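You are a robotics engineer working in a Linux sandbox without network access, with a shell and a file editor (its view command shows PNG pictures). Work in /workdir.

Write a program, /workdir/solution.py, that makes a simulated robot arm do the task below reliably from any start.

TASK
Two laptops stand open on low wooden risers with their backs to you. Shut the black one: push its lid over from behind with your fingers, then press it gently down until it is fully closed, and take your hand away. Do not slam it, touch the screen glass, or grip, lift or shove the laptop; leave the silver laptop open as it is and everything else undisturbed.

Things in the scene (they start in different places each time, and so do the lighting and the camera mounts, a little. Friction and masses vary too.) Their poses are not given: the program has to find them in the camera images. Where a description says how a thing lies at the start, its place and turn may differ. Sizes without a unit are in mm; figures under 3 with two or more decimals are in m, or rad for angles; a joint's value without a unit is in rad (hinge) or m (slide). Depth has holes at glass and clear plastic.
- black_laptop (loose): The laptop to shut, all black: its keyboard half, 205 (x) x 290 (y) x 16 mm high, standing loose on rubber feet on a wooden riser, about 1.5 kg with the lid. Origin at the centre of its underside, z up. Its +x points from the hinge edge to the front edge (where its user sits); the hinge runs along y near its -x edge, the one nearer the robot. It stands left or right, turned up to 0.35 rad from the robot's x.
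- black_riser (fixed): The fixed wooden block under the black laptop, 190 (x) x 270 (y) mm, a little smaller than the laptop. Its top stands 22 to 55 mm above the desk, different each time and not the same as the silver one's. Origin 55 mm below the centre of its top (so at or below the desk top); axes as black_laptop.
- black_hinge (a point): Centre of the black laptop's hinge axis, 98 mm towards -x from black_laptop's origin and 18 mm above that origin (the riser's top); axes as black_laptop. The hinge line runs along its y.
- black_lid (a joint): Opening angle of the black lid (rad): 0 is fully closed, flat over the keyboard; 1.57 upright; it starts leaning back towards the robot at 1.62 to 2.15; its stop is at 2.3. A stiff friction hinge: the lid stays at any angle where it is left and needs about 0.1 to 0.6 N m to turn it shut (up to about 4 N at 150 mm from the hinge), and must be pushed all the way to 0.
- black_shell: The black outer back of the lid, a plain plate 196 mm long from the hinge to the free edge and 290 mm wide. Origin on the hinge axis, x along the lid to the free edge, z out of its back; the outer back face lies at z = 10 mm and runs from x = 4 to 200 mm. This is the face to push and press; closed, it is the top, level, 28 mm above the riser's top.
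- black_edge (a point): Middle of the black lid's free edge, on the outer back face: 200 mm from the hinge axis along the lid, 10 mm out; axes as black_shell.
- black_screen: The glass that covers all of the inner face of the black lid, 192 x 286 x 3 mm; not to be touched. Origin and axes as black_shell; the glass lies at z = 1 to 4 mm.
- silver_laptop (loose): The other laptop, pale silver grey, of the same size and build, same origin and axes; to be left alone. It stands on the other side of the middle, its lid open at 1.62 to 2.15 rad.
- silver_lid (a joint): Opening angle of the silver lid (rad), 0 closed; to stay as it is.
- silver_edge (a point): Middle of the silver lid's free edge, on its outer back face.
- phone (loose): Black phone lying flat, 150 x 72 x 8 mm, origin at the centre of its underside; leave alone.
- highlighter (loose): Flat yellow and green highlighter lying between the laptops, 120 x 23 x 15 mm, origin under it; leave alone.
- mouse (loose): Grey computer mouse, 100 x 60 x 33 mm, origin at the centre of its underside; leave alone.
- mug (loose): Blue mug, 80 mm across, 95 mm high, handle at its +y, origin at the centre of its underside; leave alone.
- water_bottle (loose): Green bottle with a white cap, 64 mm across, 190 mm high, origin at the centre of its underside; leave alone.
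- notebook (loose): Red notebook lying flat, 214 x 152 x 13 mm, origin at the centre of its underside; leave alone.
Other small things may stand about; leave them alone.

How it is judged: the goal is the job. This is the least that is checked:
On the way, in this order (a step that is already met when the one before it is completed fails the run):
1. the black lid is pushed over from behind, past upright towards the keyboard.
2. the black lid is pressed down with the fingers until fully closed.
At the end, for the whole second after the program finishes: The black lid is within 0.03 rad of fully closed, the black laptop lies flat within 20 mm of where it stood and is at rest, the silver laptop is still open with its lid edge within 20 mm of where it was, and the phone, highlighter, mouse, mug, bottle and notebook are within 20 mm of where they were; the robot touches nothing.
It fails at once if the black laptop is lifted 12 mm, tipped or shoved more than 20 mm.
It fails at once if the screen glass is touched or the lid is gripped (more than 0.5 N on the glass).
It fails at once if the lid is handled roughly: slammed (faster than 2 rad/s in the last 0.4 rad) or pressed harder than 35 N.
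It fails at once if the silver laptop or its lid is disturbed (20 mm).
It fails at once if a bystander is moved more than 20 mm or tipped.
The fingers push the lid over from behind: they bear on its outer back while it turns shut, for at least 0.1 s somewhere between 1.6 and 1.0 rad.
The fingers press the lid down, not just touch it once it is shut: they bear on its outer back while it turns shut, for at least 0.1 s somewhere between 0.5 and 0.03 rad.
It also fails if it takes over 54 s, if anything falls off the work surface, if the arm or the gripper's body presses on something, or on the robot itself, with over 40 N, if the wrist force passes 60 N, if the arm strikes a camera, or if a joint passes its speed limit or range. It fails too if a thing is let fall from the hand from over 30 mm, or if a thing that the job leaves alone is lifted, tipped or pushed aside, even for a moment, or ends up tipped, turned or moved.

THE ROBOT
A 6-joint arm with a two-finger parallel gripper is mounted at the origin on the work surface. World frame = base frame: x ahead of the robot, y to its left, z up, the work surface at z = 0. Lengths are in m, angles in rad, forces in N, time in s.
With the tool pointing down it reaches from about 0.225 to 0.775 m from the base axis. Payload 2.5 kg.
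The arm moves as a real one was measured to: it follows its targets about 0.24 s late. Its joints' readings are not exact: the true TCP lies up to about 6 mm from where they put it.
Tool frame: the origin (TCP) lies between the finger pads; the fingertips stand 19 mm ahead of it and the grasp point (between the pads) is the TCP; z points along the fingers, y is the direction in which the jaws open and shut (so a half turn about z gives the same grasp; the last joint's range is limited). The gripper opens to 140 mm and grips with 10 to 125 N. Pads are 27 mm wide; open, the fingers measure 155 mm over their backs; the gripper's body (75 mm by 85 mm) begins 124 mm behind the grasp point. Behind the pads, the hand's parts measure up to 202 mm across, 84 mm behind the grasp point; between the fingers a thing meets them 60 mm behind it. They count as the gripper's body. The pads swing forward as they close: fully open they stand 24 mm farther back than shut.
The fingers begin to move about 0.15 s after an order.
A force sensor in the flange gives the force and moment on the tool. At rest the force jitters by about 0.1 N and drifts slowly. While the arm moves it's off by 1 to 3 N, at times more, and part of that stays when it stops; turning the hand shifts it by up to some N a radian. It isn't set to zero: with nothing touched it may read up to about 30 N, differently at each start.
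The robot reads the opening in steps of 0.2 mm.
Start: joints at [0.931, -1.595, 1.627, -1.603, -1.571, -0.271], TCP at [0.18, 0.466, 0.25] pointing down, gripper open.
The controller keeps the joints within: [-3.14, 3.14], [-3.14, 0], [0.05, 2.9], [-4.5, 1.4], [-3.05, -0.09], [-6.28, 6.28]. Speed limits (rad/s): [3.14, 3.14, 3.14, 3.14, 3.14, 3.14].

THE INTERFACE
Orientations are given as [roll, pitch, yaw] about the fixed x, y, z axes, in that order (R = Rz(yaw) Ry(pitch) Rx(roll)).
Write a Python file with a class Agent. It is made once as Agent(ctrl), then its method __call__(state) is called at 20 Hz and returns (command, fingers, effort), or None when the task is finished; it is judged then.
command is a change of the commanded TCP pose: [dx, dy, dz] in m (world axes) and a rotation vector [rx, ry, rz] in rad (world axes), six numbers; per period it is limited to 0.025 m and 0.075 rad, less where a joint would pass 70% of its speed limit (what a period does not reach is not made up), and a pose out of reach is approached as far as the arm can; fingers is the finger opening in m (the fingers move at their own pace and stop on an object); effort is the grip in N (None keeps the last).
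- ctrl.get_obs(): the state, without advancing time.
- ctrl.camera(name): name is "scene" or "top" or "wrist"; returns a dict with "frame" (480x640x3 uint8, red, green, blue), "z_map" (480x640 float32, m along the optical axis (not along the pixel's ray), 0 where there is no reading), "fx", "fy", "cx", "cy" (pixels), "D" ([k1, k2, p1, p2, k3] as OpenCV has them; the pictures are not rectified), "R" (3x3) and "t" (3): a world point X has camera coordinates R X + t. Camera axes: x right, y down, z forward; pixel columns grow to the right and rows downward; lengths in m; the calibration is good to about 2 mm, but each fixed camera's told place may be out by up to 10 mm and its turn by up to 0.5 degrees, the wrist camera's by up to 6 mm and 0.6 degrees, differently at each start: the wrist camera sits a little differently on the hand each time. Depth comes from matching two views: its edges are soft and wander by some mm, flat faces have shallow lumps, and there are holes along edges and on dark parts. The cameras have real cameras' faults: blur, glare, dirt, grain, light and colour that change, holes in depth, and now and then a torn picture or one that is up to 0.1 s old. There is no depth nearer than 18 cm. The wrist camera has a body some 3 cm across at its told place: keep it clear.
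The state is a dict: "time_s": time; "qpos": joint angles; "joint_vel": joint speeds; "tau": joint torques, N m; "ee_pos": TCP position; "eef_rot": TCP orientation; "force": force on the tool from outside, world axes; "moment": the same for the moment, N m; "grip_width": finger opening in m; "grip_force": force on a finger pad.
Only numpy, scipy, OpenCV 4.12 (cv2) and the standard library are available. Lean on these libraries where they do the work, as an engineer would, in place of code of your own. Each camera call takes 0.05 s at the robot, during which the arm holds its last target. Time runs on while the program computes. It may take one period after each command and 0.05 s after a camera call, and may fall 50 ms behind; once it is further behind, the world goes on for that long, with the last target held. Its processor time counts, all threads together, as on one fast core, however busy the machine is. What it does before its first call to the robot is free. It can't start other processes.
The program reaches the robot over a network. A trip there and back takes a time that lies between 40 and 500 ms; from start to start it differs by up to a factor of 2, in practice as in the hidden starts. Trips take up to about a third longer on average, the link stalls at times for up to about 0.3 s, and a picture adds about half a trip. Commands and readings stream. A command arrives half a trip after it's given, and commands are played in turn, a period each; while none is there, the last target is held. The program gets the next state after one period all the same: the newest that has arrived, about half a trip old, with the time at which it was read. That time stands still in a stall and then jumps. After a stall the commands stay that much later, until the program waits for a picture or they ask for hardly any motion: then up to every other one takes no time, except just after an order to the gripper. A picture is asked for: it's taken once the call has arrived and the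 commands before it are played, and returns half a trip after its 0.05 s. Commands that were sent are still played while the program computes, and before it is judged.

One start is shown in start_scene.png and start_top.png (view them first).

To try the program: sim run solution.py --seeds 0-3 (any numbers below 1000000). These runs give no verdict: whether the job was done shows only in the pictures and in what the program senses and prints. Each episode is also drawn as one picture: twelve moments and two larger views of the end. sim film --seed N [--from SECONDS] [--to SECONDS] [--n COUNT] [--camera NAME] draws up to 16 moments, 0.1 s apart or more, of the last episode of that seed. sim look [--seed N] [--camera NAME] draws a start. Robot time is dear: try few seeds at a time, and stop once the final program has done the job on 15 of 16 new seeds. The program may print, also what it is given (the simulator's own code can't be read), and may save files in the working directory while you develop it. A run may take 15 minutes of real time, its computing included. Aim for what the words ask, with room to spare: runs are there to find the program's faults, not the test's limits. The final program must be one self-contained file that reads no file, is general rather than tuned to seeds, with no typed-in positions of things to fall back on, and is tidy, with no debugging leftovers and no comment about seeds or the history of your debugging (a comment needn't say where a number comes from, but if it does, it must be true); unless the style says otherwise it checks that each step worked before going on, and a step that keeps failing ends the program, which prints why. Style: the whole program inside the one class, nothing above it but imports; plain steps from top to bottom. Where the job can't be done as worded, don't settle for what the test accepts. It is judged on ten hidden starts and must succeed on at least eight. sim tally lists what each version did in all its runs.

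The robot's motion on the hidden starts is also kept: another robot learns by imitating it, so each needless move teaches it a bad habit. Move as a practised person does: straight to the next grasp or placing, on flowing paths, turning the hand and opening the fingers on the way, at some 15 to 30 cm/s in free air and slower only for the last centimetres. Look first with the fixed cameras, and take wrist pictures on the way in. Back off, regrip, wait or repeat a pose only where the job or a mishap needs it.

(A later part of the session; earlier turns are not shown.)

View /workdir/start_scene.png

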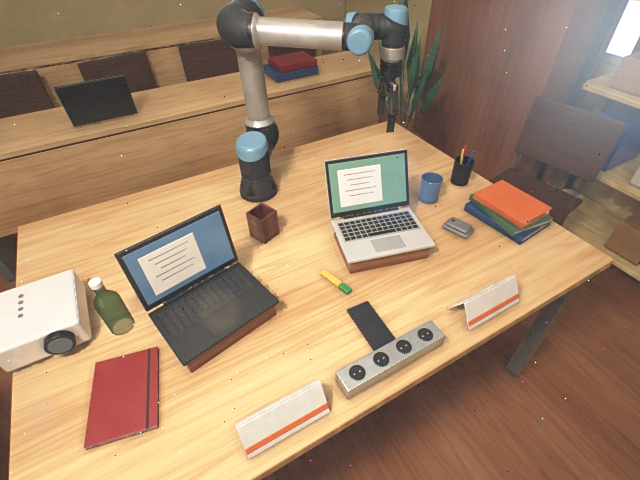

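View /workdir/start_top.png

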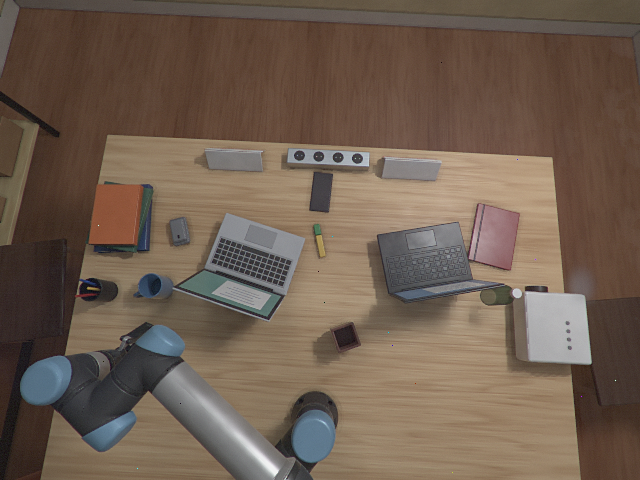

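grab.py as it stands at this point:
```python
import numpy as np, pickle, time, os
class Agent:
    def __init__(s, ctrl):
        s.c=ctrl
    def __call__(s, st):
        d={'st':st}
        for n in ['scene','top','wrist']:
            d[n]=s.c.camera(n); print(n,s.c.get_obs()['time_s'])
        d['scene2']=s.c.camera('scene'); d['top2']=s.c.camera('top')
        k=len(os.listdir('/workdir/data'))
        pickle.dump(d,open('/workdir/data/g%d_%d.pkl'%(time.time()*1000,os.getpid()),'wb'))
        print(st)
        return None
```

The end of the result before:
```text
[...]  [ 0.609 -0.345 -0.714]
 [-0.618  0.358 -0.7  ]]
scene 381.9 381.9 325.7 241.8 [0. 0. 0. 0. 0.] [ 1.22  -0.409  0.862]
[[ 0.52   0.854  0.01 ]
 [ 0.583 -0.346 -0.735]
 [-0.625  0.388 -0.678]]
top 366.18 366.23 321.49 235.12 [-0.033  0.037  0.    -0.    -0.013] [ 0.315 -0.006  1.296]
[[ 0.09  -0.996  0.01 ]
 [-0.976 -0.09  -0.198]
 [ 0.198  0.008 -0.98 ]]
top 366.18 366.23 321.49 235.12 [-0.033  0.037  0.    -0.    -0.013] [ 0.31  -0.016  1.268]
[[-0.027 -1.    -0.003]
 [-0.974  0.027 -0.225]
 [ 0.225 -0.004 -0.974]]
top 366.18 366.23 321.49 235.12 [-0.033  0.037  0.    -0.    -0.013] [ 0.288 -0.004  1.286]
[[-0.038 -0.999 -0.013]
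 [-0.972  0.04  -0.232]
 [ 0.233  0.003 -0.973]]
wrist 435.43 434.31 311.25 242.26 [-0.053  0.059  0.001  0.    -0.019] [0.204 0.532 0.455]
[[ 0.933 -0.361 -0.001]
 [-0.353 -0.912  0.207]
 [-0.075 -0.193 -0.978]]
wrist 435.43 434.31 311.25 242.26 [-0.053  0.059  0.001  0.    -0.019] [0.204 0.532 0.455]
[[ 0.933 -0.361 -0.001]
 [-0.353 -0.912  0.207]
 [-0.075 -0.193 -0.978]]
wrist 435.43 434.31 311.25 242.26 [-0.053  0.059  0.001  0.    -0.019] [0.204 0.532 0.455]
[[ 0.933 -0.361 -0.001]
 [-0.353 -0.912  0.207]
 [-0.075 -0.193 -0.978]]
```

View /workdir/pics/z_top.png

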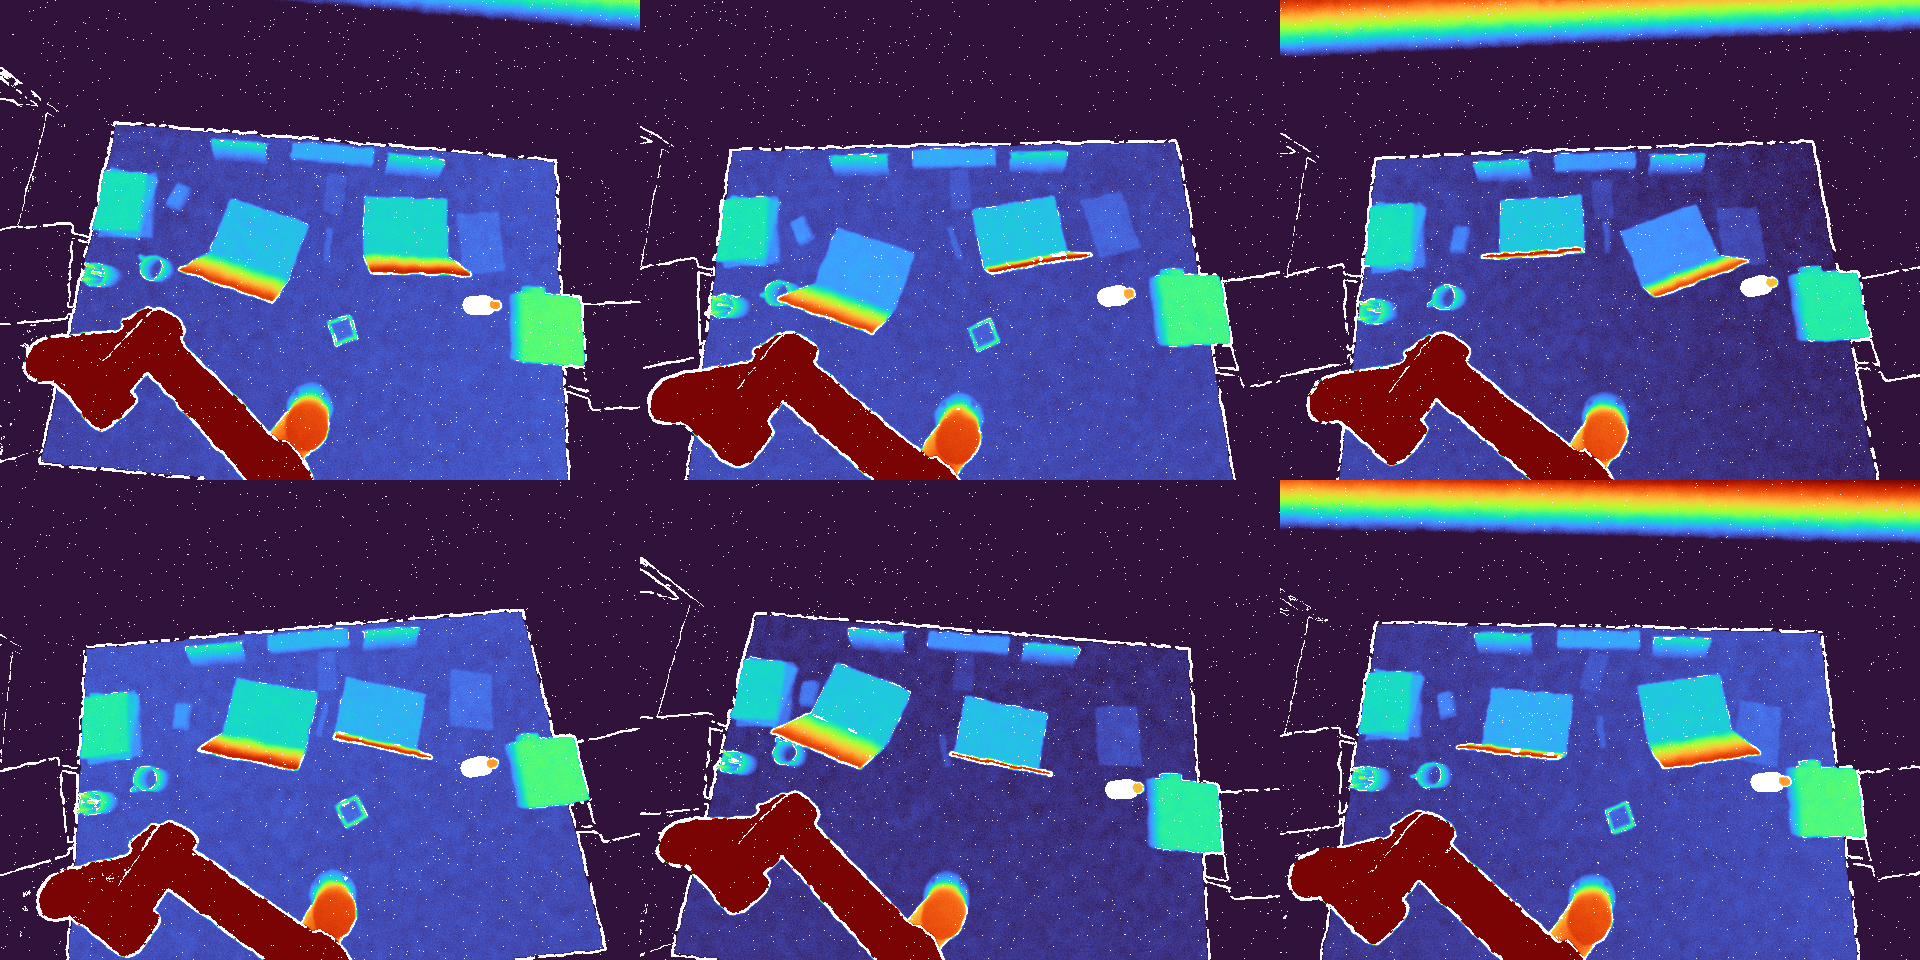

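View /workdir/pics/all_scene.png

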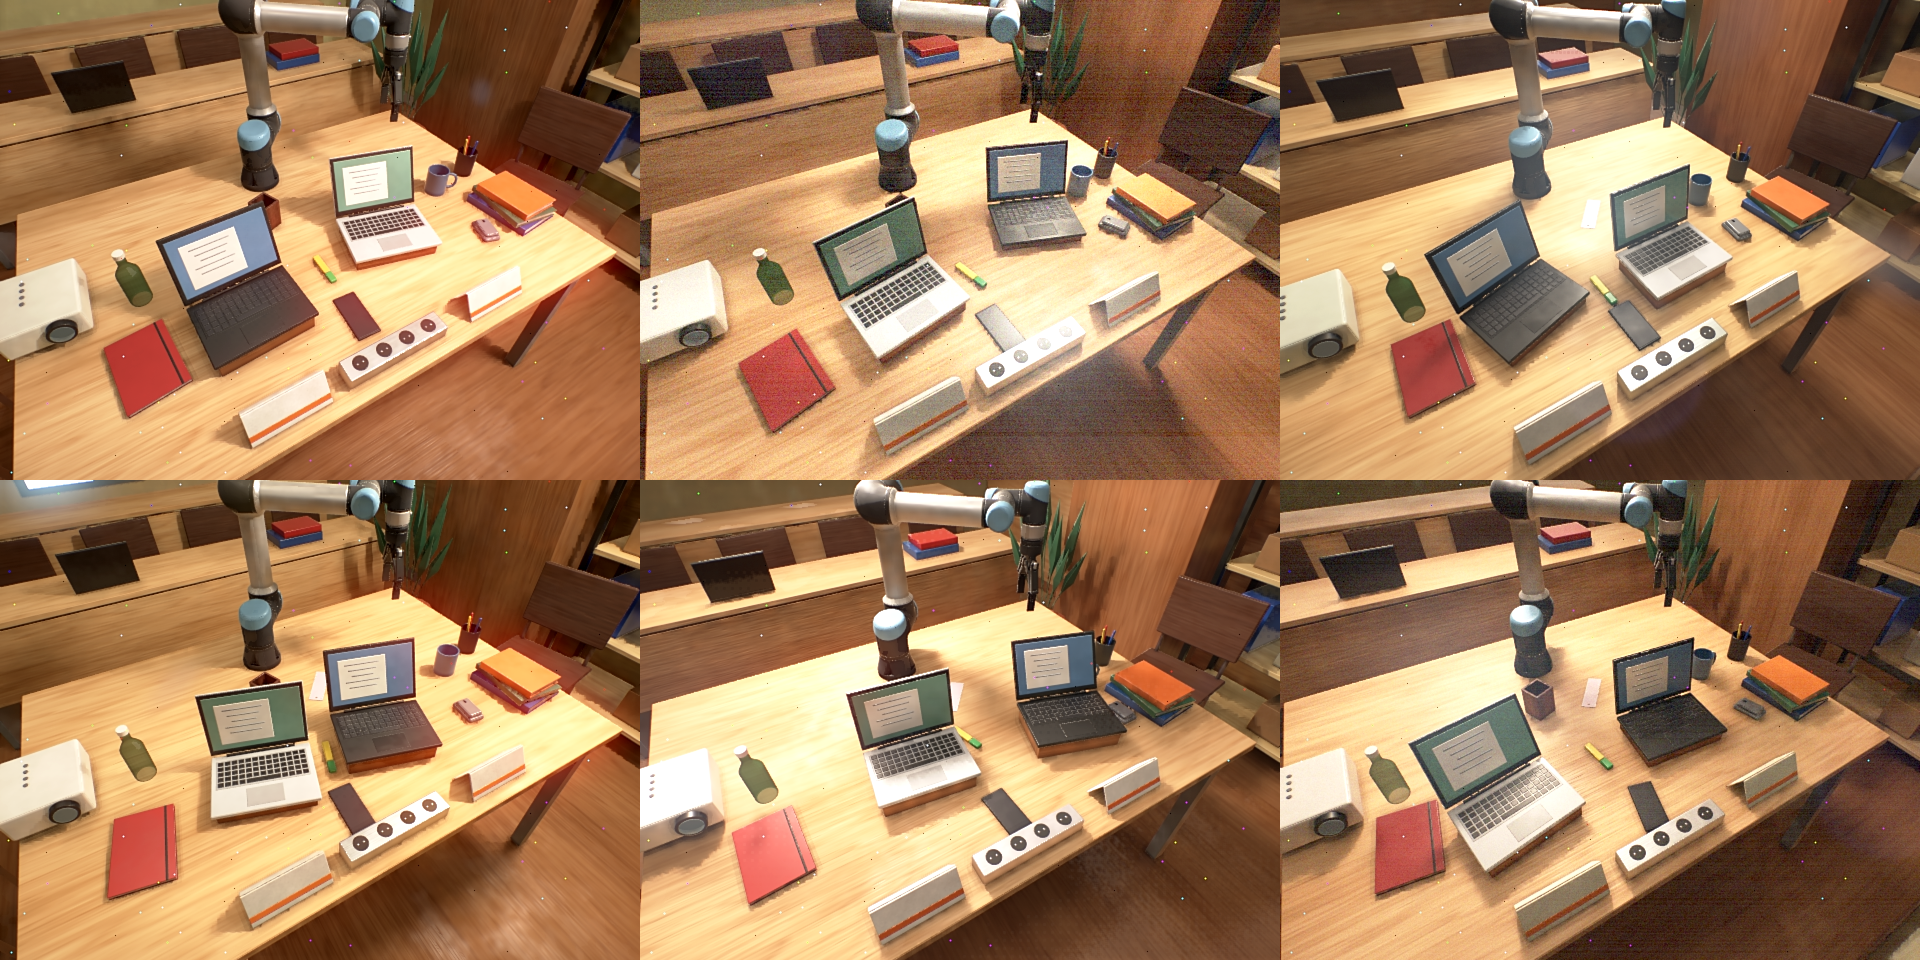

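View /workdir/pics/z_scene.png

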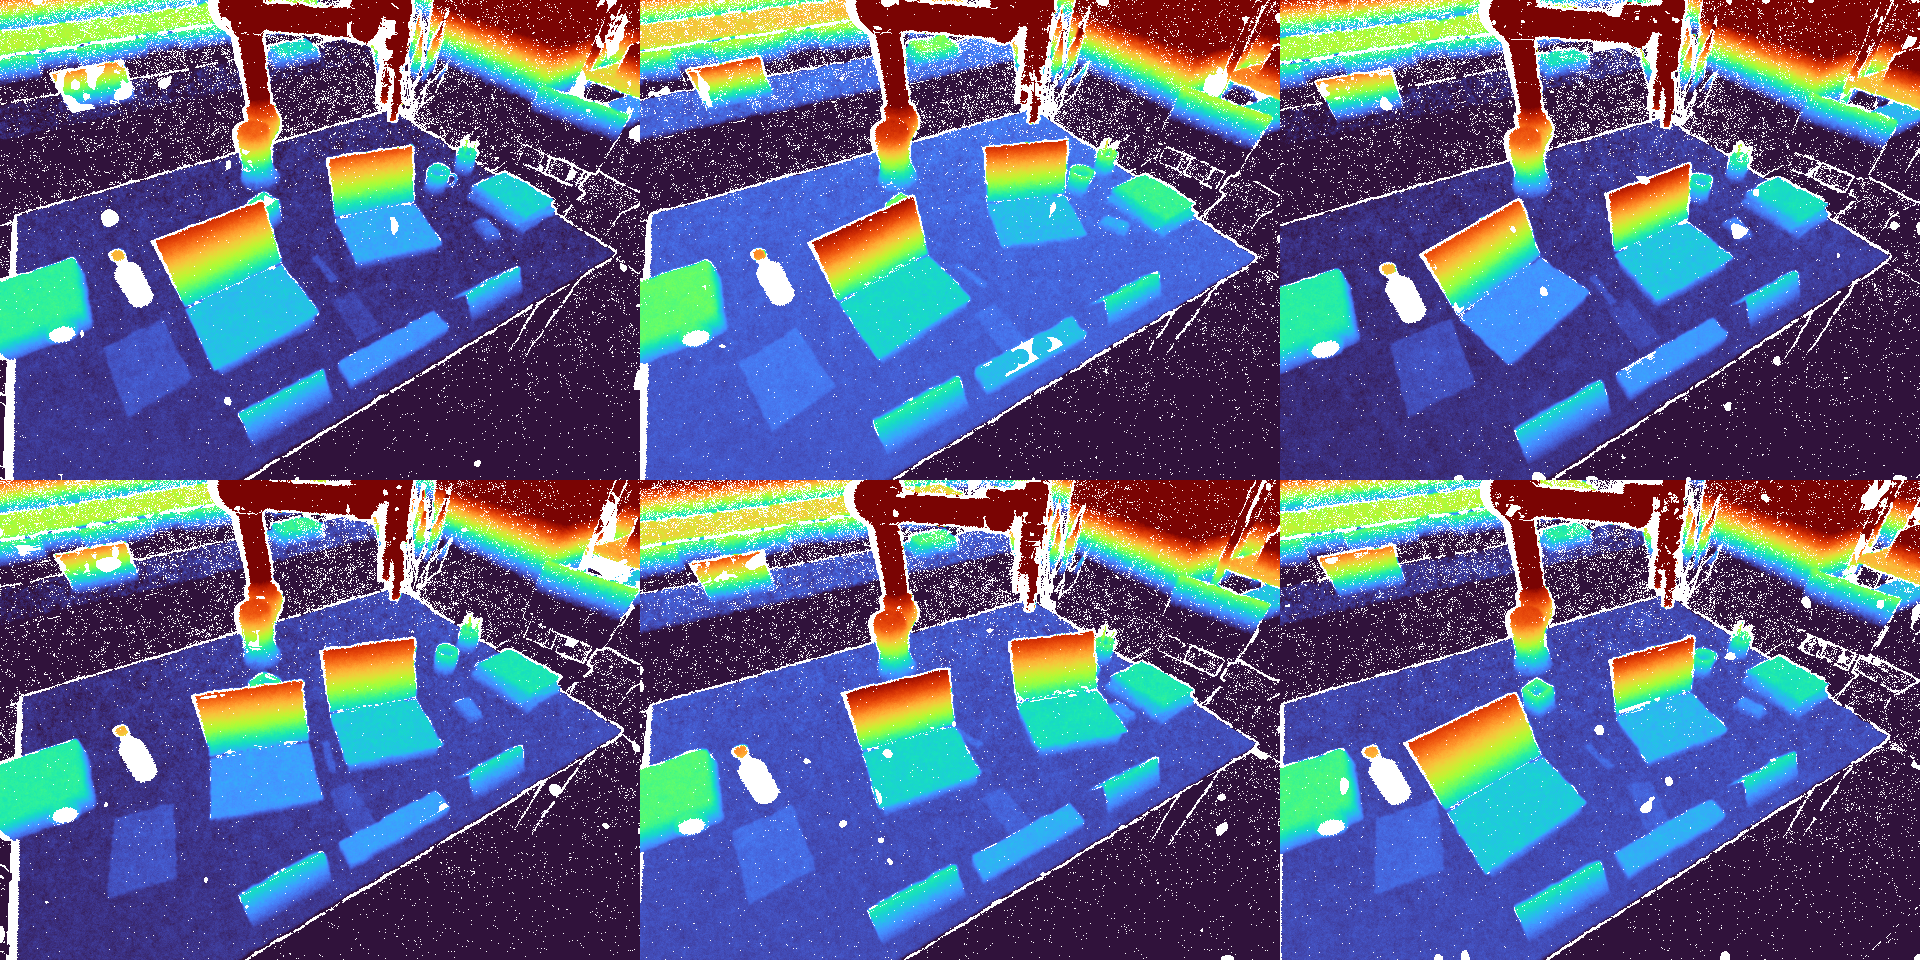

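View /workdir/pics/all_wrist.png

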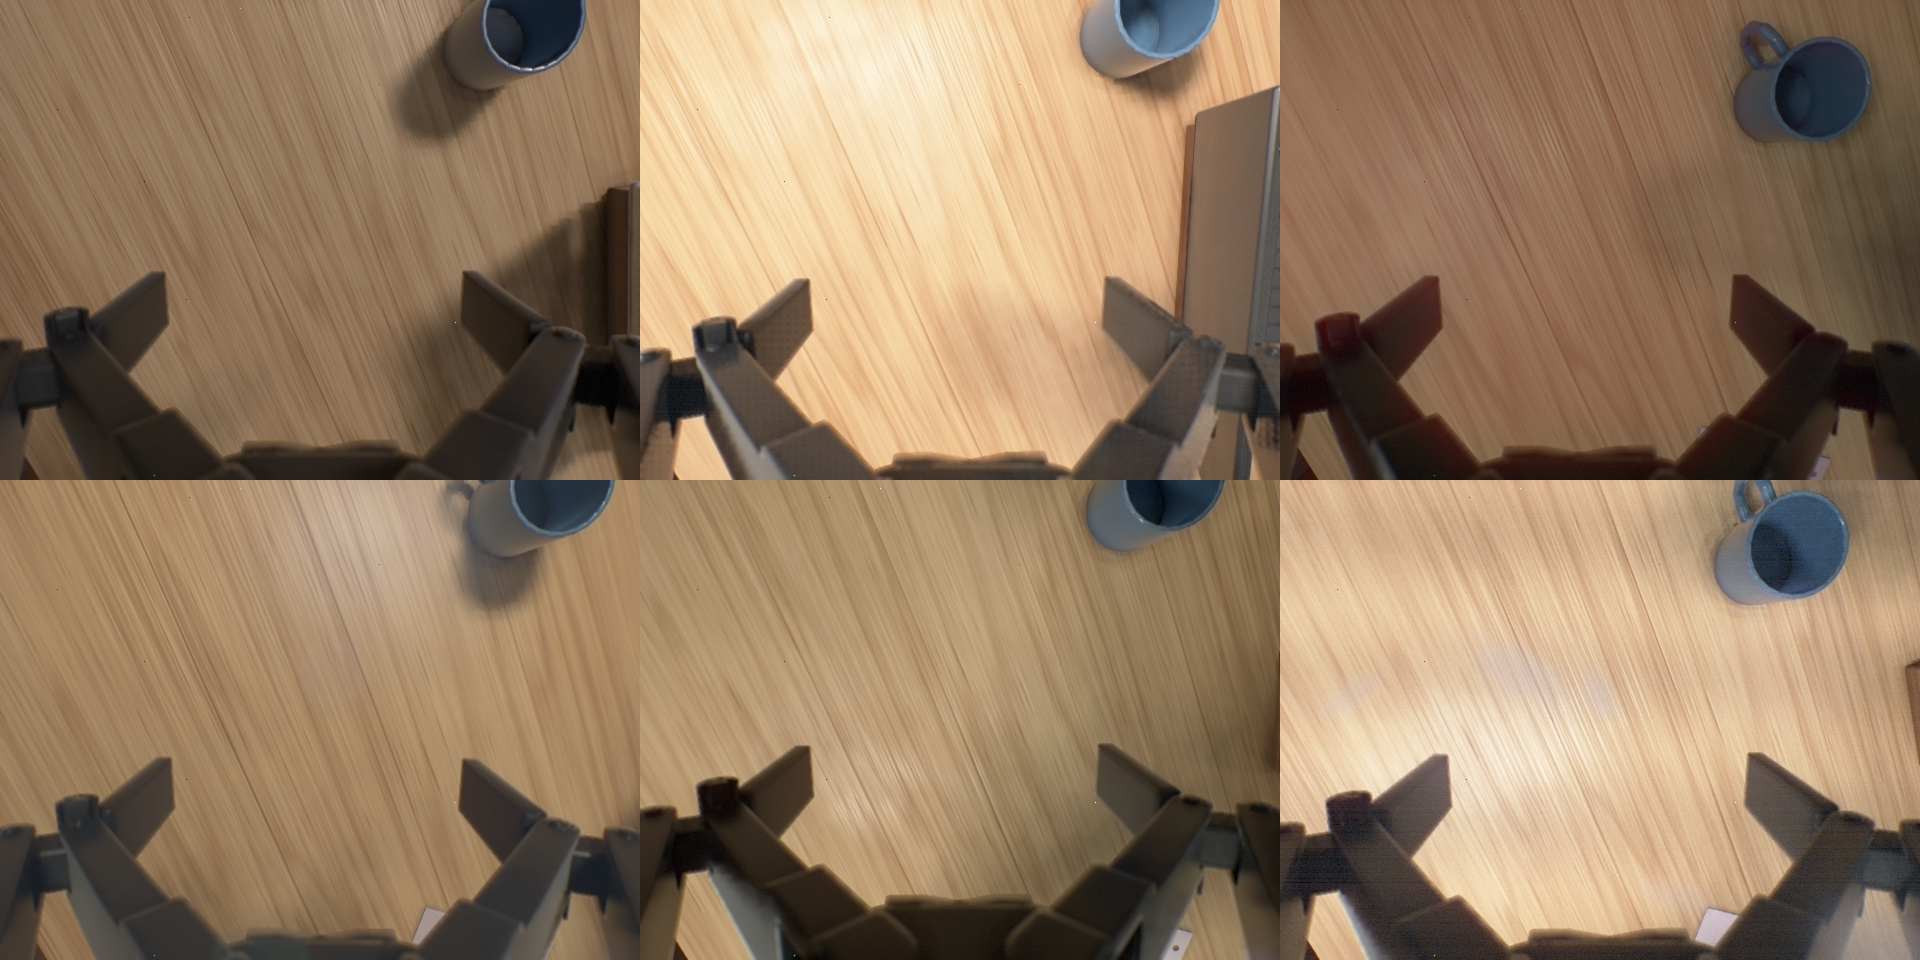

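```bash
cd /workdir; cat > p.py <<'E'
import pickle,glob,numpy as np,cv2,time
from scipy import ndimage
from scipy.spatial.transform import Rotation
np.set_printoptions(precision=3,suppress=True)
def fit_plane(P,tols):
    keep=np.ones(len(P),bool)
    for tol in tols:
        c=P[keep].mean(0); n=np.linalg.eigh(np.cov(P[keep].T))[1][:,0]
        keep=np.abs((P-c)@n)<tol
    return c,n*np.sign(n[2]),keep
def cloud(c):
    K=np.array([[c['fx'],0,c['cx']],[0,c['fy'],c['cy']],[0,0,1]])
    z=c['z_map']; v,u=np.nonzero(z[::2,::2]>0); v*=2;u*=2
    xy=cv2.undistortPoints(np.c_[u,v].astype(float)[:,None],K,np.array(c['D']))[:,0]
    P=(np.c_[xy,np.ones(len(xy))]*z[v,u][:,None]-c['t'])@c['R']
    g=c['frame'][v,u].mean(1)
    k=(P[:,0]>0)&(P[:,0]<.85)&(abs(P[:,1])<.65)&(P[:,2]>-.04)&(P[:,2]<.32)
    P=P[k];g=g[k]
    m,n,_=fit_plane(P[P[:,2]<.025],(.012,.006,.004,.004))
    eye=-c['R'].T@c['t']
    r=Rotation.from_rotvec(np.cross(n,[0,0,1]))
    P=r.apply(P-eye)+eye; dz=(r.apply(m-eye)+eye)[2]; P[:,2]-=dz
    return P,g,n,dz
for f in sorted(glob.glob('data/g*.pkl')):
  d=pickle.load(open(f,'rb'))
  for suf in ('','2'):
    t=time.time()
    P,g,n,dz=cloud(d['scene'+suf]); T,tg,tn,tdz=cloud(d['top'+suf])
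    print(f,n,round(dz,4),tn,round(tdz,4))
    B=P[(P[:,2]>.12)&(P[:,2]<.2)&(P[:,0]>.2)]
    ij=((B[:,:2]-B[:,:2].min(0))/.01).astype(int)
    G=np.zeros(ij.max(0)+1,bool);G[tuple(ij.T)]=1
    L,N=ndimage.label(G,np.ones((3,3))); l=L[tuple(ij.T)]
    for i in range(1,N+1):
        Q=B[l==i]
        if len(Q)<60: continue
        c,n,k=fit_plane(Q,(.015,.008,.005,.005)); n=n*np.sign(n[0])
        yaw=np.arctan2(n[1],n[0]); R=Rotation.from_euler('z',yaw).as_matrix()
        y=((Q[k]-c)@R)[:,1]; lo,hi=np.percentile(y,[1,99])
        if hi-lo<.2: print('  other',c,len(Q),hi-lo); continue
        c=c+R[:,1]*(lo+hi)/2
        h0=c-R[:,0]*0+ (R[:,0]*np.tan(np.arcsin(n[2]))-[0,0,1])*(c[2]-.055)
        out=[]
        for C,gg in((P,g),(T,tg)):
            q=(C-h0)@R; m=(q[:,0]>.04)&(q[:,0]<.17)&(abs(q[:,1])<.12)
            zz=np.median(C[m,2]); 
            m2=(q[:,0]>.04)&(q[:,0]<.25)&(abs(q[:,1])<.18)&(abs(C[:,2]-zz)<.005)
            out+= [zz,np.std(C[m,2]),np.median(gg[m])/100,np.percentile(q[m2,0],99),np.percentile(q[m2,1],[1,99]).mean()]
        h=c+(R[:,0]*np.tan(np.arcsin(n[2]))-[0,0,1])*(c[2]-out[0]-.002)
        print('  h',h,'yaw %.3f ang %.3f w %.3f n %d/%d'%(yaw,np.pi/2+np.arcsin(n[2]),hi-lo,k.sum(),len(Q)),np.array(out))
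    print('  t',time.time()-t)
E
OMP_NUM_THREADS=1 python3 p.py
```

```text
data/g1799213797315_885.pkl [-0.002  0.003  1.   ] -0.0041 [0.001 0.006 1.   ] 0.0048
  h [0.437 0.249 0.056] yaw -0.239 ang 2.003 w 0.272 n 444/531 [0.054 0.003 2.107 0.199 0.003 0.054 0.003 1.467 0.199 0.002]
  h [ 0.522 -0.281  0.067] yaw 0.056 ang 1.977 w 0.277 n 772/812 [0.065 0.002 0.707 0.194 0.002 0.065 0.003 0.633 0.192 0.002]
  t 0.03784036636352539
data/g1799213797315_885.pkl [-0.002  0.003  1.   ] -0.0041 [0.001 0.006 1.   ] 0.0046
  h [0.438 0.248 0.056] yaw -0.245 ang 2.012 w 0.273 n 438/523 [0.054 0.003 2.037 0.199 0.005 0.054 0.003 1.467 0.2   0.003]
  h [ 0.522 -0.281  0.067] yaw 0.061 ang 1.973 w 0.278 n 779/828 [ 0.065  0.002  0.737  0.195  0.001  0.065  0.003  0.64   0.193 -0.001]
  t 0.029266834259033203
data/g1799213797771_882.pkl [ 0.006 -0.006  1.   ] 0.0083 [ 0.001 -0.002  1.   ] 0.0032
  h [0.393 0.334 0.042] yaw -0.337 ang 1.921 w 0.272 n 366/472 [0.04  0.003 1.577 0.205 0.    0.04  0.003 0.917 0.202 0.006]
  h [ 0.499 -0.239  0.06 ] yaw 0.162 ang 1.768 w 0.276 n 642/669 [0.058 0.002 2.178 0.2   0.    0.058 0.003 1.35  0.198 0.003]
  t 0.030266761779785156
data/g1799213797771_882.pkl [ 0.006 -0.006  1.   ] 0.0082 [ 0.001 -0.002  1.   ] 0.0032
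  h [0.397 0.332 0.042] yaw -0.339 ang 1.952 w 0.272 n 362/468 [ 0.04   0.003  1.713  0.2   -0.     0.04   0.003  0.917  0.197  0.008]
  h [ 0.501 -0.239  0.061] yaw 0.157 ang 1.782 w 0.276 n 649/665 [0.059 0.002 1.995 0.198 0.002 0.059 0.003 1.38  0.196 0.005]
  t 0.029804706573486328
data/g1799213797913_883.pkl [-0.001 -0.005  1.   ] -0.0061 [ 0.002 -0.007  1.   ] -0.0051
  h [ 0.464 -0.286  0.045] yaw 0.318 ang 1.840 w 0.277 n 702/731 [ 0.043  0.002  0.907  0.203 -0.001  0.043  0.003  0.767  0.195  0.014]
  h [0.536 0.182 0.067] yaw 0.027 ang 1.741 w 0.275 n 427/445 [0.065 0.003 1.713 0.197 0.001 0.066 0.003 1.36  0.186 0.014]
  t 0.028571605682373047
data/g1799213797913_883.pkl [-0.002 -0.005  1.   ] -0.0058 [ 0.002 -0.008  1.   ] -0.005
  h [ 0.463 -0.286  0.045] yaw 0.322 ang 1.836 w 0.280 n 704/733 [ 0.043  0.002  0.953  0.204 -0.002  0.043  0.003  0.77   0.195  0.012]
  h [0.534 0.182 0.067] yaw 0.034 ang 1.732 w 0.275 n 416/438 [0.065 0.003 1.533 0.198 0.001 0.066 0.003 1.31  0.186 0.013]
  t 0.028005599975585938
data/g1799213798281_886.pkl [-0.    -0.009  1.   ] -0.0047 [-0.004 -0.001  1.   ] 0.0064
  h [ 0.483 -0.201  0.046] yaw -0.314 ang 1.856 w 0.273 n 623/676 [0.044 0.003 2.008 0.199 0.001 0.045 0.003 1.237 0.201 0.005]
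  h [0.509 0.179 0.067] yaw -0.285 ang 1.991 w 0.275 n 533/601 [0.065 0.003 0.83  0.196 0.003 0.065 0.003 0.68  0.196 0.005]
  t 0.029244422912597656
data/g1799213798281_886.pkl [-0.001 -0.009  1.   ] -0.0044 [-0.004 -0.001  1.   ] 0.0063
  h [ 0.482 -0.199  0.047] yaw -0.308 ang 1.847 w 0.276 n 641/681 [ 0.045  0.002  1.873  0.201 -0.001  0.045  0.003  1.17   0.203  0.003]
  h [0.507 0.179 0.067] yaw -0.288 ang 1.975 w 0.275 n 516/594 [0.065 0.003 0.8   0.198 0.002 0.065 0.003 0.657 0.198 0.006]
  t 0.027820348739624023
data/g1799213803530_2135.pkl [ 0.004 -0.001  1.   ] 0.0031 [ 0.003 -0.001  1.   ] -0.0067
  h [0.503 0.381 0.073] yaw -0.297 ang 2.115 w 0.277 n 471/569 [ 0.071  0.003  0.655  0.192 -0.001  0.07   0.003  0.627  0.191  0.   ]
  h [ 0.439 -0.13   0.067] yaw -0.113 ang 1.711 w 0.276 n 540/581 [0.065 0.002 1.532 0.2   0.    0.065 0.003 1.077 0.194 0.002]
  t 0.028544902801513672
data/g1799213803530_2135.pkl [ 0.004 -0.001  1.   ] 0.0031 [ 0.003 -0.001  1.   ] -0.0068
  h [0.504 0.381 0.073] yaw -0.297 ang 2.126 w 0.276 n 463/570 [0.071 0.003 0.643 0.191 0.001 0.07  0.003 0.637 0.19  0.003]
  h [ 0.438 -0.131  0.067] yaw -0.115 ang 1.702 w 0.274 n 537/582 [0.065 0.003 1.523 0.201 0.001 0.065 0.003 1.063 0.194 0.004]
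  t 0.02855706214904785
data/g1799213803779_2141.pkl [-0.004 -0.001  1.   ] 0.006 [-0.002  0.007  1.   ] 0.001
  h [ 0.529 -0.325  0.062] yaw 0.175 ang 2.062 w 0.277 n 908/967 [0.06  0.002 2.21  0.197 0.001 0.06  0.003 1.407 0.187 0.011]
  h [0.476 0.234 0.053] yaw -0.079 ang 1.754 w 0.277 n 405/449 [0.051 0.003 0.537 0.198 0.002 0.05  0.003 0.47  0.185 0.012]
  t 0.03031134605407715
data/g1799213803779_2141.pkl [-0.003 -0.001  1.   ] 0.0057 [-0.002  0.007  1.   ] 0.0011
  h [ 0.53  -0.324  0.062] yaw 0.174 ang 2.069 w 0.275 n 897/955 [0.06  0.002 2.253 0.196 0.    0.06  0.003 1.487 0.186 0.01 ]
  h [0.476 0.235 0.053] yaw -0.078 ang 1.750 w 0.275 n 396/438 [0.051 0.003 0.55  0.199 0.001 0.051 0.003 0.497 0.187 0.011]
  t 0.03015303611755371
data/g1799213803916_2138.pkl [0.003 0.003 1.   ] 0.0025 [ 0. -0.  1.] -0.0026
  h [ 0.442 -0.245  0.058] yaw -0.144 ang 1.893 w 0.271 n 640/714 [0.056 0.002 0.653 0.197 0.003 0.055 0.003 0.807 0.185 0.007]
  h [0.502 0.291 0.054] yaw -0.315 ang 1.987 w 0.274 n 430/510 [ 0.052  0.003  2.277  0.2   -0.     0.052  0.003  1.885  0.193  0.003]
  t 0.02804851531982422
data/g1799213803916_2138.pkl [0.004 0.003 1.   ] 0.002 [ 0.    -0.001  1.   ] -0.0026
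  h [ 0.441 -0.244  0.057] yaw -0.144 ang 1.883 w 0.276 n 656/723 [0.055 0.003 0.703 0.199 0.002 0.055 0.003 0.807 0.186 0.003]
  h [0.503 0.291 0.054] yaw -0.310 ang 1.985 w 0.275 n 464/550 [ 0.052  0.003  2.237  0.2   -0.002  0.051  0.003  1.902  0.192  0.001]
  t 0.02807760238647461
data/g1799213804140_2144.pkl [ 0.005 -0.002  1.   ] 0.003 [-0.006  0.001  1.   ] 0.0002
  h [ 0.507 -0.223  0.06 ] yaw -0.308 ang 1.984 w 0.274 n 777/834 [ 0.058  0.002  1.473  0.197  0.     0.058  0.003  1.51   0.184 -0.004]
  h [0.495 0.214 0.058] yaw 0.003 ang 1.967 w 0.278 n 465/526 [ 0.056  0.003  0.487  0.197 -0.001  0.056  0.003  0.857  0.18   0.   ]
  t 0.032137155532836914
data/g1799213804140_2144.pkl [ 0.004 -0.002  1.   ] 0.003 [-0.007  0.001  1.   ] 0.0001
  h [ 0.509 -0.223  0.06 ] yaw -0.315 ang 1.999 w 0.275 n 798/848 [ 0.058  0.002  1.52   0.195 -0.     0.058  0.003  1.513  0.182 -0.003]
  h [0.494 0.213 0.057] yaw 0.001 ang 1.964 w 0.277 n 482/522 [ 0.055  0.003  0.497  0.198 -0.001  0.055  0.003  0.857  0.178  0.001]
  t 0.03012371063232422
```

```bash
cd /workdir; cat > solution.py <<'E'
import cv2
import numpy as np
from scipy import ndimage
from scipy.interpolate import BSpline
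from scipy.spatial.transform import Rotation


class Agent:
    """Shuts the black laptop with one stroke of the closed fingers.

    A hand pose is [x, y, z, yaw, tilt]: the middle of the fingertips, the
    heading of the hand, and how far the fingers point ahead of straight down.
    The jaws' axis stays level, and lies along the hinge during the stroke.
    """

    PERIOD = 0.05

    # Laptop, measured from the hinge axis.
    LID_LENGTH = 0.200
    LID_WIDTH = 0.290
    LID_BACK = 0.010
    DECK_BELOW_HINGE = 0.002

    # Hand.
    TIP_AHEAD = 0.019
    PAD_WIDTH = 0.027
    TIP_TO_WRIST = 0.344
    MIN_WRIST_RADIUS = 0.20
    OPENING = 0.006
    EFFORT = 20.0

    # Stroke.
    PUSH_RADIUS = 0.168
    PRESS_TILT = 0.25
    PRESS_GAP = 0.012
    CLEARANCE = 0.035
    FREE_SPEED = 0.28
    TOUCH_SPEED = 0.06
    PUSH_SPEED = 0.16
    PRESS_SPEED = 0.005
    ACCELERATION = 0.6
    BUMP_FORCE = 18.0
    SEATED_FORCE = 5.0

    def __init__(self, ctrl):
        self.ctrl = ctrl
        self.state = None
        self.pose = None
        self.steps = self.job()

    def __call__(self, state):
        self.state = state
        try:
            return next(self.steps, None)
        except RuntimeError as why:
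            print("Stopped:", why)
            return None

    def job(self):
        yaw = self.state["eef_rot"][2]
        self.pose = np.r_[self.state["ee_pos"] - [0, 0, self.TIP_AHEAD], yaw, 0.0]
        black, silver = self.find_laptops()
        print(black, silver)
        path, speeds = self.plan_stroke(black, silver)
        yield from self.follow(path, speeds)
        for _ in range(6):
            yield self.command(self.pose - [0, 0, self.PRESS_SPEED * self.PERIOD, 0, 0])
        f0 = self.state["force"][2]
        for _ in range(120):
            yield self.command(self.pose - [0, 0, self.PRESS_SPEED * self.PERIOD, 0, 0])
            if self.state["force"][2] - f0 > self.SEATED_FORCE:
                break
        for _ in range(20):
            yield self.command(self.pose)
        self.ctrl.camera("wrist")
        yield from self.follow(np.linspace(self.pose, self.pose + [-0.03, 0, 0.1, 0, 0], 30), np.full(30, 0.2))
        for _ in range(8):
            yield self.command(self.pose)
        self.ctrl.camera("scene")
        self.ctrl.camera("top")
        self.ctrl.camera("wrist")

    # ---------------------------------------------------------------- seeing

    @staticmethod
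    def fit_plane(points, tolerances):
        """Centre, upward normal and inliers of a plane, trimmed at each tolerance."""
        inliers = np.ones(len(points), bool)
        for tolerance in tolerances:
            if inliers.sum() < 30:
                raise RuntimeError("too few depth readings on a flat face")
            centre = points[inliers].mean(0)
            normal = np.linalg.eigh(np.cov(points[inliers].T))[1][:, 0]
            inliers = np.abs((points - centre) @ normal) < tolerance
        return centre, normal * np.copysign(1, normal[2]), inliers

    def look(self, name):
        """Points ahead of the robot, levelled on the desk, and their brightness over the desk's."""
        shot = self.ctrl.camera(name)
        rows, cols = 2 * np.argwhere(shot["z_map"][::2, ::2] > 0).T
        K = np.array([[shot["fx"], 0, shot["cx"]], [0, shot["fy"], shot["cy"]], [0, 0, 1]])
        pixels = np.c_[cols, rows].astype(float)[:, None]
        rays = cv2.undistortPoints(pixels, K, np.asarray(shot["D"], float))[:, 0]
        points = np.c_[rays, np.ones(len(rays))] * shot["z_map"][rows, cols, None]
        points = (points - shot["t"]) @ shot["R"]
        grey = shot["frame"][rows, cols].mean(1)
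        ahead = np.all((points > [0.0, -0.7, -0.04]) & (points < [0.9, 0.7, 0.33]), axis=1)
        points, grey = points[ahead], grey[ahead]

        low = points[:, 2] < 0.025
        centre, normal, _ = self.fit_plane(points[low], (0.012, 0.006, 0.004, 0.004))
        eye = -shot["R"].T @ shot["t"]
        level = Rotation.from_rotvec(np.cross(normal, [0, 0, 1]))
        points = level.apply(points - eye) + eye
        points[:, 2] -= (level.apply(centre - eye) + eye)[2]
        return points, grey / np.median(grey[low])

    def find_laptops(self):
        """The black and the silver laptop, each with its hinge, yaw and lid angle."""
        for _ in range(3):
            try:
                views = [self.look("scene"), self.look("top")]
                laptops = [self.fit_laptop(slab, views) for slab in self.tall_slabs(views[0][0])]
                laptops = sorted(filter(None, laptops), key=lambda laptop: laptop["shade"])
                if len(laptops) != 2:
                    raise RuntimeError(f"{len(laptops)} open laptops seen, not 2")
                if laptops[1]["shade"] < 1.2 * laptops[0]["shade"]:
                    raise RuntimeError("neither laptop is clearly the darker")
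                return laptops
            except RuntimeError as error:
                why = error
        raise RuntimeError(f"cannot find the black laptop: {why}")

    def tall_slabs(self, points):
        """Lid-wide groups of points in a layer that every open lid crosses."""
        layer = points[(points[:, 2] > 0.13) & (points[:, 2] < 0.20) & (points[:, 0] > 0.2)]
        cells = tuple(((layer[:, :2] + [0, 0.75]) / 0.01).astype(int).T)
        grid = np.zeros((100, 150), bool)
        grid[cells] = True
        labels = ndimage.label(grid, np.ones((3, 3)))[0][cells]
        groups = [layer[labels == label] for label in np.unique(labels)]
        return [group for group in groups if np.ptp(group[:, 1]) > 0.6 * self.LID_WIDTH]

    def fit_laptop(self, slab, views):
        """The laptop whose screen the slab is part of, or None if it is no screen."""
        points = views[0][0]
        centre, normal, _ = self.fit_plane(slab, (0.02, 0.012, 0.008))
        near = np.linalg.norm(points[:, :2] - slab[:, :2].mean(0), axis=1) < 0.18
        near &= (points[:, 2] > 0.09) & (points[:, 2] < 0.20)
        screen = points[near & (np.abs((points - centre) @ normal) < 0.015)]
        centre, normal, inliers = self.fit_plane(screen, (0.012, 0.009, 0.009))
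        normal *= np.sign(normal[0])
        yaw, lean = np.arctan2(normal[1], normal[0]), np.arcsin(normal[2])
        axes = Rotation.from_euler("z", yaw).as_matrix()
        right, left = np.percentile((screen[inliers] - centre) @ axes[:, 1], [1, 99])
        if abs(left - right - self.LID_WIDTH) > 0.04 or abs(yaw) > 0.5 or not -0.1 < lean < 0.8:
            return None
        centre += axes[:, 1] * (left + right) / 2

        # The hinge lies where the screen's plane comes down to the keyboard deck.
        down_screen = axes @ [np.tan(lean), 0, -1]
        foot = centre + down_screen * (centre[2] - 0.055)
        heights, shades = [], []
        for points, shade in views:
            x, y, _ = ((points - foot) @ axes).T
            deck = (x > 0.04) & (x < 0.18) & (np.abs(y) < 0.12)
            if deck.sum() < 50:
                return None
            heights.append(np.median(points[deck, 2]))
            shades.append(np.percentile(shade[deck], 70))
        if np.ptp(heights) > 0.006:
            return None
        hinge = centre + down_screen * (centre[2] - np.mean(heights) - self.DECK_BELOW_HINGE)
        # Glare can brighten a black deck in one view, so the darker view counts.
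        return dict(hinge=hinge, yaw=yaw, axes=axes, angle=np.pi / 2 + lean, shade=min(shades))

    # -------------------------------------------------------------- planning

    @staticmethod
    def orientation(pose):
        return Rotation.from_euler("xyz", [np.pi, -pose[4], pose[3]])

    @staticmethod
    def lid_axes(laptop, angle):
        """Columns: along the lid to its free edge, along the hinge, out of its back."""
        return laptop["axes"] @ Rotation.from_euler("y", -angle).as_matrix()

    def pose_on_lid(self, laptop, angle, tilt):
        """The hand pose that just touches the back of the lid at this lid angle."""
        sin, cos = np.sin(angle - tilt), np.cos(angle - tilt)
        along = self.PUSH_RADIUS - self.PAD_WIDTH / 2 * cos
        out = self.LID_BACK + self.PAD_WIDTH / 2 * abs(sin)
        if cos < 0:  # the lid leans over the fingers, so its top meets their side
            out -= (self.LID_LENGTH - self.PUSH_RADIUS) * cos / sin
        tip = laptop["hinge"] + self.lid_axes(laptop, angle) @ [along, 0, out]
        return np.r_[tip, laptop["yaw"], tilt]

    def along_hand(self, poses, distance):
        """Points on the hand's axis, this far behind the fingertips."""
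        yaw, tilt = poses[:, 3], poses[:, 4]
        fingers = np.c_[np.sin(tilt) * np.cos(yaw), np.sin(tilt) * np.sin(yaw), -np.cos(tilt)]
        return poses[:, :3] - distance * fingers

    def lid_clearance(self, poses, laptop):
        """Gap between the hand, taken as a row of balls, and an open lid."""
        half = np.array([self.LID_LENGTH, self.LID_WIDTH, self.LID_BACK]) / 2
        gaps = []
        for behind, radius in ((0.005, 0.015), (0.035, 0.018), (0.065, 0.025)):
            local = (self.along_hand(poses, behind) - laptop["hinge"]) @ self.lid_axes(laptop, laptop["angle"])
            outside = np.maximum(np.abs(local - half * [1, 0, 1]) - half, 0)
            gaps.append(np.linalg.norm(outside, axis=1) - radius)
        return np.min(gaps, axis=0)

    @staticmethod
    def curve(controls):
        """A smooth path from the first pose to the last, drawn towards those between."""
        knots = np.r_[0, 0, 0, np.linspace(0, 1, len(controls) - 2), 1, 1, 1]
        return BSpline(knots, np.array(controls), 3)(np.linspace(0, 1, 200))

    def plan_reach(self, black, silver):
        """The lowest path to the back of the lid that clears both lids and the arm's own base."""
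        back = np.r_[-black["axes"][:, 0], 0, 0]
        up = np.array([0, 0, 1, 0, 0])
        best_tilt = max(black["angle"] - np.pi / 2 + 0.2, self.PRESS_TILT)
        for tilt in np.arange(best_tilt, -0.2, -0.05):
            touch = self.pose_on_lid(black, black["angle"], tilt)
            for lift in np.arange(0, 0.2, 0.015):
                height = self.pose[2] + lift
                behind = touch + 0.08 * back
                behind[2] = max(height, touch[2])
                middle = (self.pose + behind) / 2
                middle[:2] *= max(1, 0.36 / np.hypot(*middle[:2]))
                leave = 0.85 * self.pose + 0.15 * middle
                leave[2] = middle[2] = height
                path = self.curve([self.pose, leave, middle, behind, touch + 0.06 * back + 0.005 * up, touch])
                landing = np.linalg.norm(path[:, :3] - touch[:3], axis=1) < 0.065
                wrist = self.along_hand(path, self.TIP_TO_WRIST)
                if (np.hypot(wrist[:, 0], wrist[:, 1]).min() > self.MIN_WRIST_RADIUS
                        and self.lid_clearance(path, silver).min() > self.CLEARANCE
                        and self.lid_clearance(path[~landing], black).min() > self.CLEARANCE):
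                    return path
        raise RuntimeError("no clear way to the back of the black lid")

    def plan_stroke(self, black, silver):
        reach = self.plan_reach(black, silver)
        end = self.PRESS_GAP / self.PUSH_RADIUS
        angles = np.linspace(black["angle"], end, 200)[1:]
        tilts = np.linspace(reach[-1, 4], self.PRESS_TILT, 200)[1:]
        arc = np.array([self.pose_on_lid(black, a, t) for a, t in zip(angles, tilts)])
        path = np.vstack([reach, arc])
        speeds = np.r_[np.full(len(reach), self.FREE_SPEED), np.interp(angles, [end, 0.5], [0.04, self.PUSH_SPEED])]
        speeds[np.linalg.norm(path[:, :3] - reach[-1, :3], axis=1) < 0.015] = self.TOUCH_SPEED
        return path, speeds

    # ---------------------------------------------------------------- moving

    def command(self, pose):
        """The order that takes the commanded pose to this one."""
        old, new = self.orientation(self.pose), self.orientation(pose)
        ahead = [0, 0, self.TIP_AHEAD]
        shift = (pose[:3] - new.apply(ahead)) - (self.pose[:3] - old.apply(ahead))
        self.pose = pose
        return np.r_[shift, (new * old.inv()).as_rotvec()], self.OPENING, self.EFFORT

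    def timed(self, path, speeds):
        """One pose per period along the path, within its speeds and the acceleration."""
        lengths = np.linalg.norm(np.diff(path, axis=0) * [1, 1, 1, 0.12, 0.2], axis=1)
        budget = 2 * self.ACCELERATION * np.r_[0, np.cumsum(lengths)]
        squared = np.r_[0, speeds[1:-1], 0] ** 2
        squared = np.minimum.accumulate(squared - budget) + budget
        squared = np.minimum.accumulate((squared + budget)[::-1])[::-1] - budget
        speeds = np.sqrt(np.maximum(squared, 0))
        times = np.r_[0, np.cumsum(2 * lengths / (speeds[1:] + speeds[:-1]))]
        ticks = np.linspace(0, times[-1], int(times[-1] / self.PERIOD) + 2)[1:]
        return np.column_stack([np.interp(ticks, times, column) for column in path.T])

    def follow(self, path, speeds):
        for pose in self.timed(path, speeds):
            yield self.command(pose)
E
cat > mk.py <<'E'
# wraps solution.py with a recorder
s=open('solution.py').read().replace('class Agent:','class Core:')
s+='''
import pickle,time,os
class Rec:
    def __init__(s,c): s.c=c; s.shots=[]
    def get_obs(s): return s.c.get_obs()
    def camera(s,n):
        r=s.c.camera(n); s.shots.append((n,s.c.get_obs()['time_s'],r)); return r
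class Agent(Core):
    def __init__(s,c):
        s.rec=Rec(c); s.log=[]; super().__init__(s.rec)
    def __call__(s,st):
        r=super().__call__(st); s.log.append((st,None if s.pose is None else s.pose.copy()))
        if r is None:
            f='/workdir/data/r%d_%d.pkl'%(time.time(),os.getpid()); pickle.dump(dict(log=s.log,shots=s.rec.shots),open(f,'wb')); print(f)
        return r
'''
open('dev.py','w').write(s)
E
cat > off.py <<'E'
import numpy as np,pickle,glob,time,sys
from solution import Agent
from scipy.spatial.transform import Rotation as Ro
from scipy.optimize import least_squares
np.set_printoptions(precision=3,suppress=True,linewidth=160)
a_=[0,-.425,-.3922,0,0,0]; d_=[.1625,0,0,.1333,.0997,.0996+.225]; al=[np.pi/2,0,0,np.pi/2,-np.pi/2,0]
def fk(q):
    T=np.diag([-1.,-1,1,1]); out=[]
    for i in range(6):
        c,s,ca,sa=np.cos(q[i]),np.sin(q[i]),np.cos(al[i]),np.sin(al[i])
        T=T@np.array([[c,-s*ca,s*sa,a_[i]*c],[s,c*ca,-c*sa,a_[i]*s],[0,sa,ca,d_[i]],[0,0,0,1]]); out.append(T)
    return out
q0=np.array([0.930696,-1.5945,1.6272,-1.6035,-1.5708,-0.2713])
A=Agent(None); P0=np.array([.18025,.46639,.2312,1.202,0])
off=A.orientation(P0).as_matrix().T@fk(q0)[-1][:3,:3]
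def ik(p,q):
    R=A.orientation(p).as_matrix(); x=p[:3]-R[:,2]*.019; R=R@off
    for _ in range(4):
        F=fk(q); T=F[-1]; Z=[np.eye(4)]+F[:-1]
        J=np.array([np.r_[np.cross(z[:3,2],T[:3,3]-z[:3,3]),z[:3,2]] for z in Z]).T
        e=np.r_[x-T[:3,3],Ro.from_matrix(R@T[:3,:3].T).as_rotvec()]
        q=q+np.linalg.solve(J,e)
    return q
def lap(x,y,yaw,h,ang):
    ax=Ro.from_euler('z',yaw).as_matrix(); return dict(hinge=np.array([x,y,h+.018])-.098*ax[:,0],yaw=yaw,axes=ax,angle=ang)
def boxd(X,L,ang):
    half=np.array([.1,.145,.005]); l=(X-L['hinge'])@A.lid_axes(L,ang)
    return np.linalg.norm(np.maximum(abs(l-half*[1,0,1])-half,0),axis=1)
if __name__=='__main__':
    print(fk(q0)[-1][:3,3])
    class C:
        def camera(s,n): return s.d[n]
    for f in sorted(glob.glob('data/g*.pkl')):
        A.ctrl=C(); A.ctrl.d=pickle.load(open(f,'rb'))
        print([(l['hinge'],round(float(l['yaw']),3),round(float(l['angle']),3),round(float(l['shade']),2)) for l in A.find_laptops()])
    rng=np.random.default_rng(0); rows=[]
    for i in range(150):
        sg=rng.choice([-1,1]); u=lambda a,b: a+(b-a)*rng.beta(.5,.5)
        b,s=[lap(u(.48,.65),g*u(.14,.37),u(-.35,.35),u(.022,.055),u(1.62,2.15)) for g in (sg,-sg)]
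        if abs(b['hinge'][1]-s['hinge'][1])<.34: continue
        A.pose=P0.copy(); t=time.time()
        try: path,v=A.plan_stroke(b,s)
        except RuntimeError as e: print('FAIL',b['hinge'],b['yaw'],b['angle'],s['hinge'],s['yaw'],s['angle']); continue
        t=time.time()-t; T=A.timed(path,v); q=q0; Q=[]
        for p in T: q=ik(p,q); Q.append(q)
        Q=np.array(Q)
        links=np.array([[F[k][:3,3] for k in (2,3,4)] for F in map(fk,Q)]).reshape(-1,3)
        body=min(boxd(A.along_hand(T,d),s,s['angle']).min()-r for d,r in((.1,.065),(.14,.065),(.2,.05)))
        rows.append([sg,t,len(T)*.05,abs(np.diff(Q,axis=0)).max()/.05,Q[:,1].min(),Q[:,2].min(),Q[:,2].max(),Q[:,3].min(),Q[:,3].max(),Q[:,4].min(),Q[:,4].max(),path[:,2].max(),path[199,4]-(b['angle']-1.57),boxd(links,s,s['angle']).min(),body])
    rows=np.array(rows); print('sg t dur qd q2min q3min q3max q4 q4 q5 q5 zmax tiltmargin links body')
    for sg in(-1,1): print(np.percentile(rows[rows[:,0]==sg],[0,10,50,90,100],axis=0))
E
OMP_NUM_THREADS=1 python3 off.py
```

```text
[0.181 0.466 0.25 ]
[(array([ 0.521, -0.28 ,  0.067]), 0.059, 1.965, 0.4), (array([0.436, 0.249, 0.056]), -0.241, 1.99, 1.23)]
[(array([0.392, 0.335, 0.042]), -0.337, 1.913, 0.71), (array([ 0.499, -0.239,  0.06 ]), 0.16, 1.772, 1.13)]
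[(array([ 0.464, -0.287,  0.045]), 0.318, 1.843, 0.47), (array([0.534, 0.182, 0.067]), 0.03, 1.73, 1.01)]
[(array([0.509, 0.18 , 0.067]), -0.287, 1.988, 0.49), (array([ 0.481, -0.2  ,  0.047]), -0.315, 1.839, 1.06)]
[(array([0.505, 0.382, 0.073]), -0.296, 2.12, 0.35), (array([ 0.44 , -0.13 ,  0.067]), -0.116, 1.712, 0.98)]
[(array([0.476, 0.237, 0.052]), -0.081, 1.75, 0.33), (array([ 0.529, -0.324,  0.062]), 0.174, 2.061, 1.07)]
[(array([ 0.441, -0.245,  0.057]), -0.143, 1.883, 0.4), (array([0.502, 0.29 , 0.054]), -0.316, 1.987, 1.21)]
[(array([0.494, 0.214, 0.058]), 0.003, 1.965, 0.41), (array([ 0.507, -0.223,  0.06 ]), -0.31, 1.984, 1.33)]
sg t dur qd q2min q3min q3max q4 q4 q5 q5 zmax tiltmargin links body
[[-1.     0.003  5.2    0.859 -2.451  1.306  1.794 -2.386 -1.604 -1.583 -1.515  0.231 -0.601  0.2    0.032]
 [-1.     0.003  5.65   0.988 -2.43   1.42   1.968 -2.331 -1.594 -1.571 -1.441  0.231 -0.351  0.25   0.065]
 [-1.     0.005  6.05   1.32  -2.366  1.621  2.132 -2.232 -1.393 -1.571 -1.288  0.237  0.099  0.337  0.102]
 [-1.     0.016  6.5    1.534 -2.147  1.629  2.281 -2.12  -1.16  -1.571 -0.926  0.291  0.199  0.392  0.149]
 [-1.     0.022  6.95   1.603 -2.084  1.629  2.366 -2.054 -1.068 -1.57  -0.797  0.321  0.199  0.439  0.235]]
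[[ 1.     0.003  3.9    0.563 -2.454  1.351  1.655 -2.793 -1.606 -2.241 -1.567  0.231 -0.501  0.148  0.142]
 [ 1.     0.003  4.05   0.655 -2.42   1.484  1.856 -2.639 -1.605 -2.07  -1.564  0.231 -0.076  0.195  0.179]
 [ 1.     0.003  4.475  1.11  -2.002  1.628  2.129 -2.31  -1.604 -1.775 -1.556  0.231  0.199  0.283  0.317]
 [ 1.     0.01   5.     1.562 -1.772  1.629  2.43  -2.205 -1.604 -1.571 -1.481  0.236  0.199  0.429  0.469]
 [ 1.     0.019  5.1    2.468 -1.602  1.629  2.548 -2.1   -1.331 -1.57  -1.39   0.261  0.2    0.494  0.561]]
```

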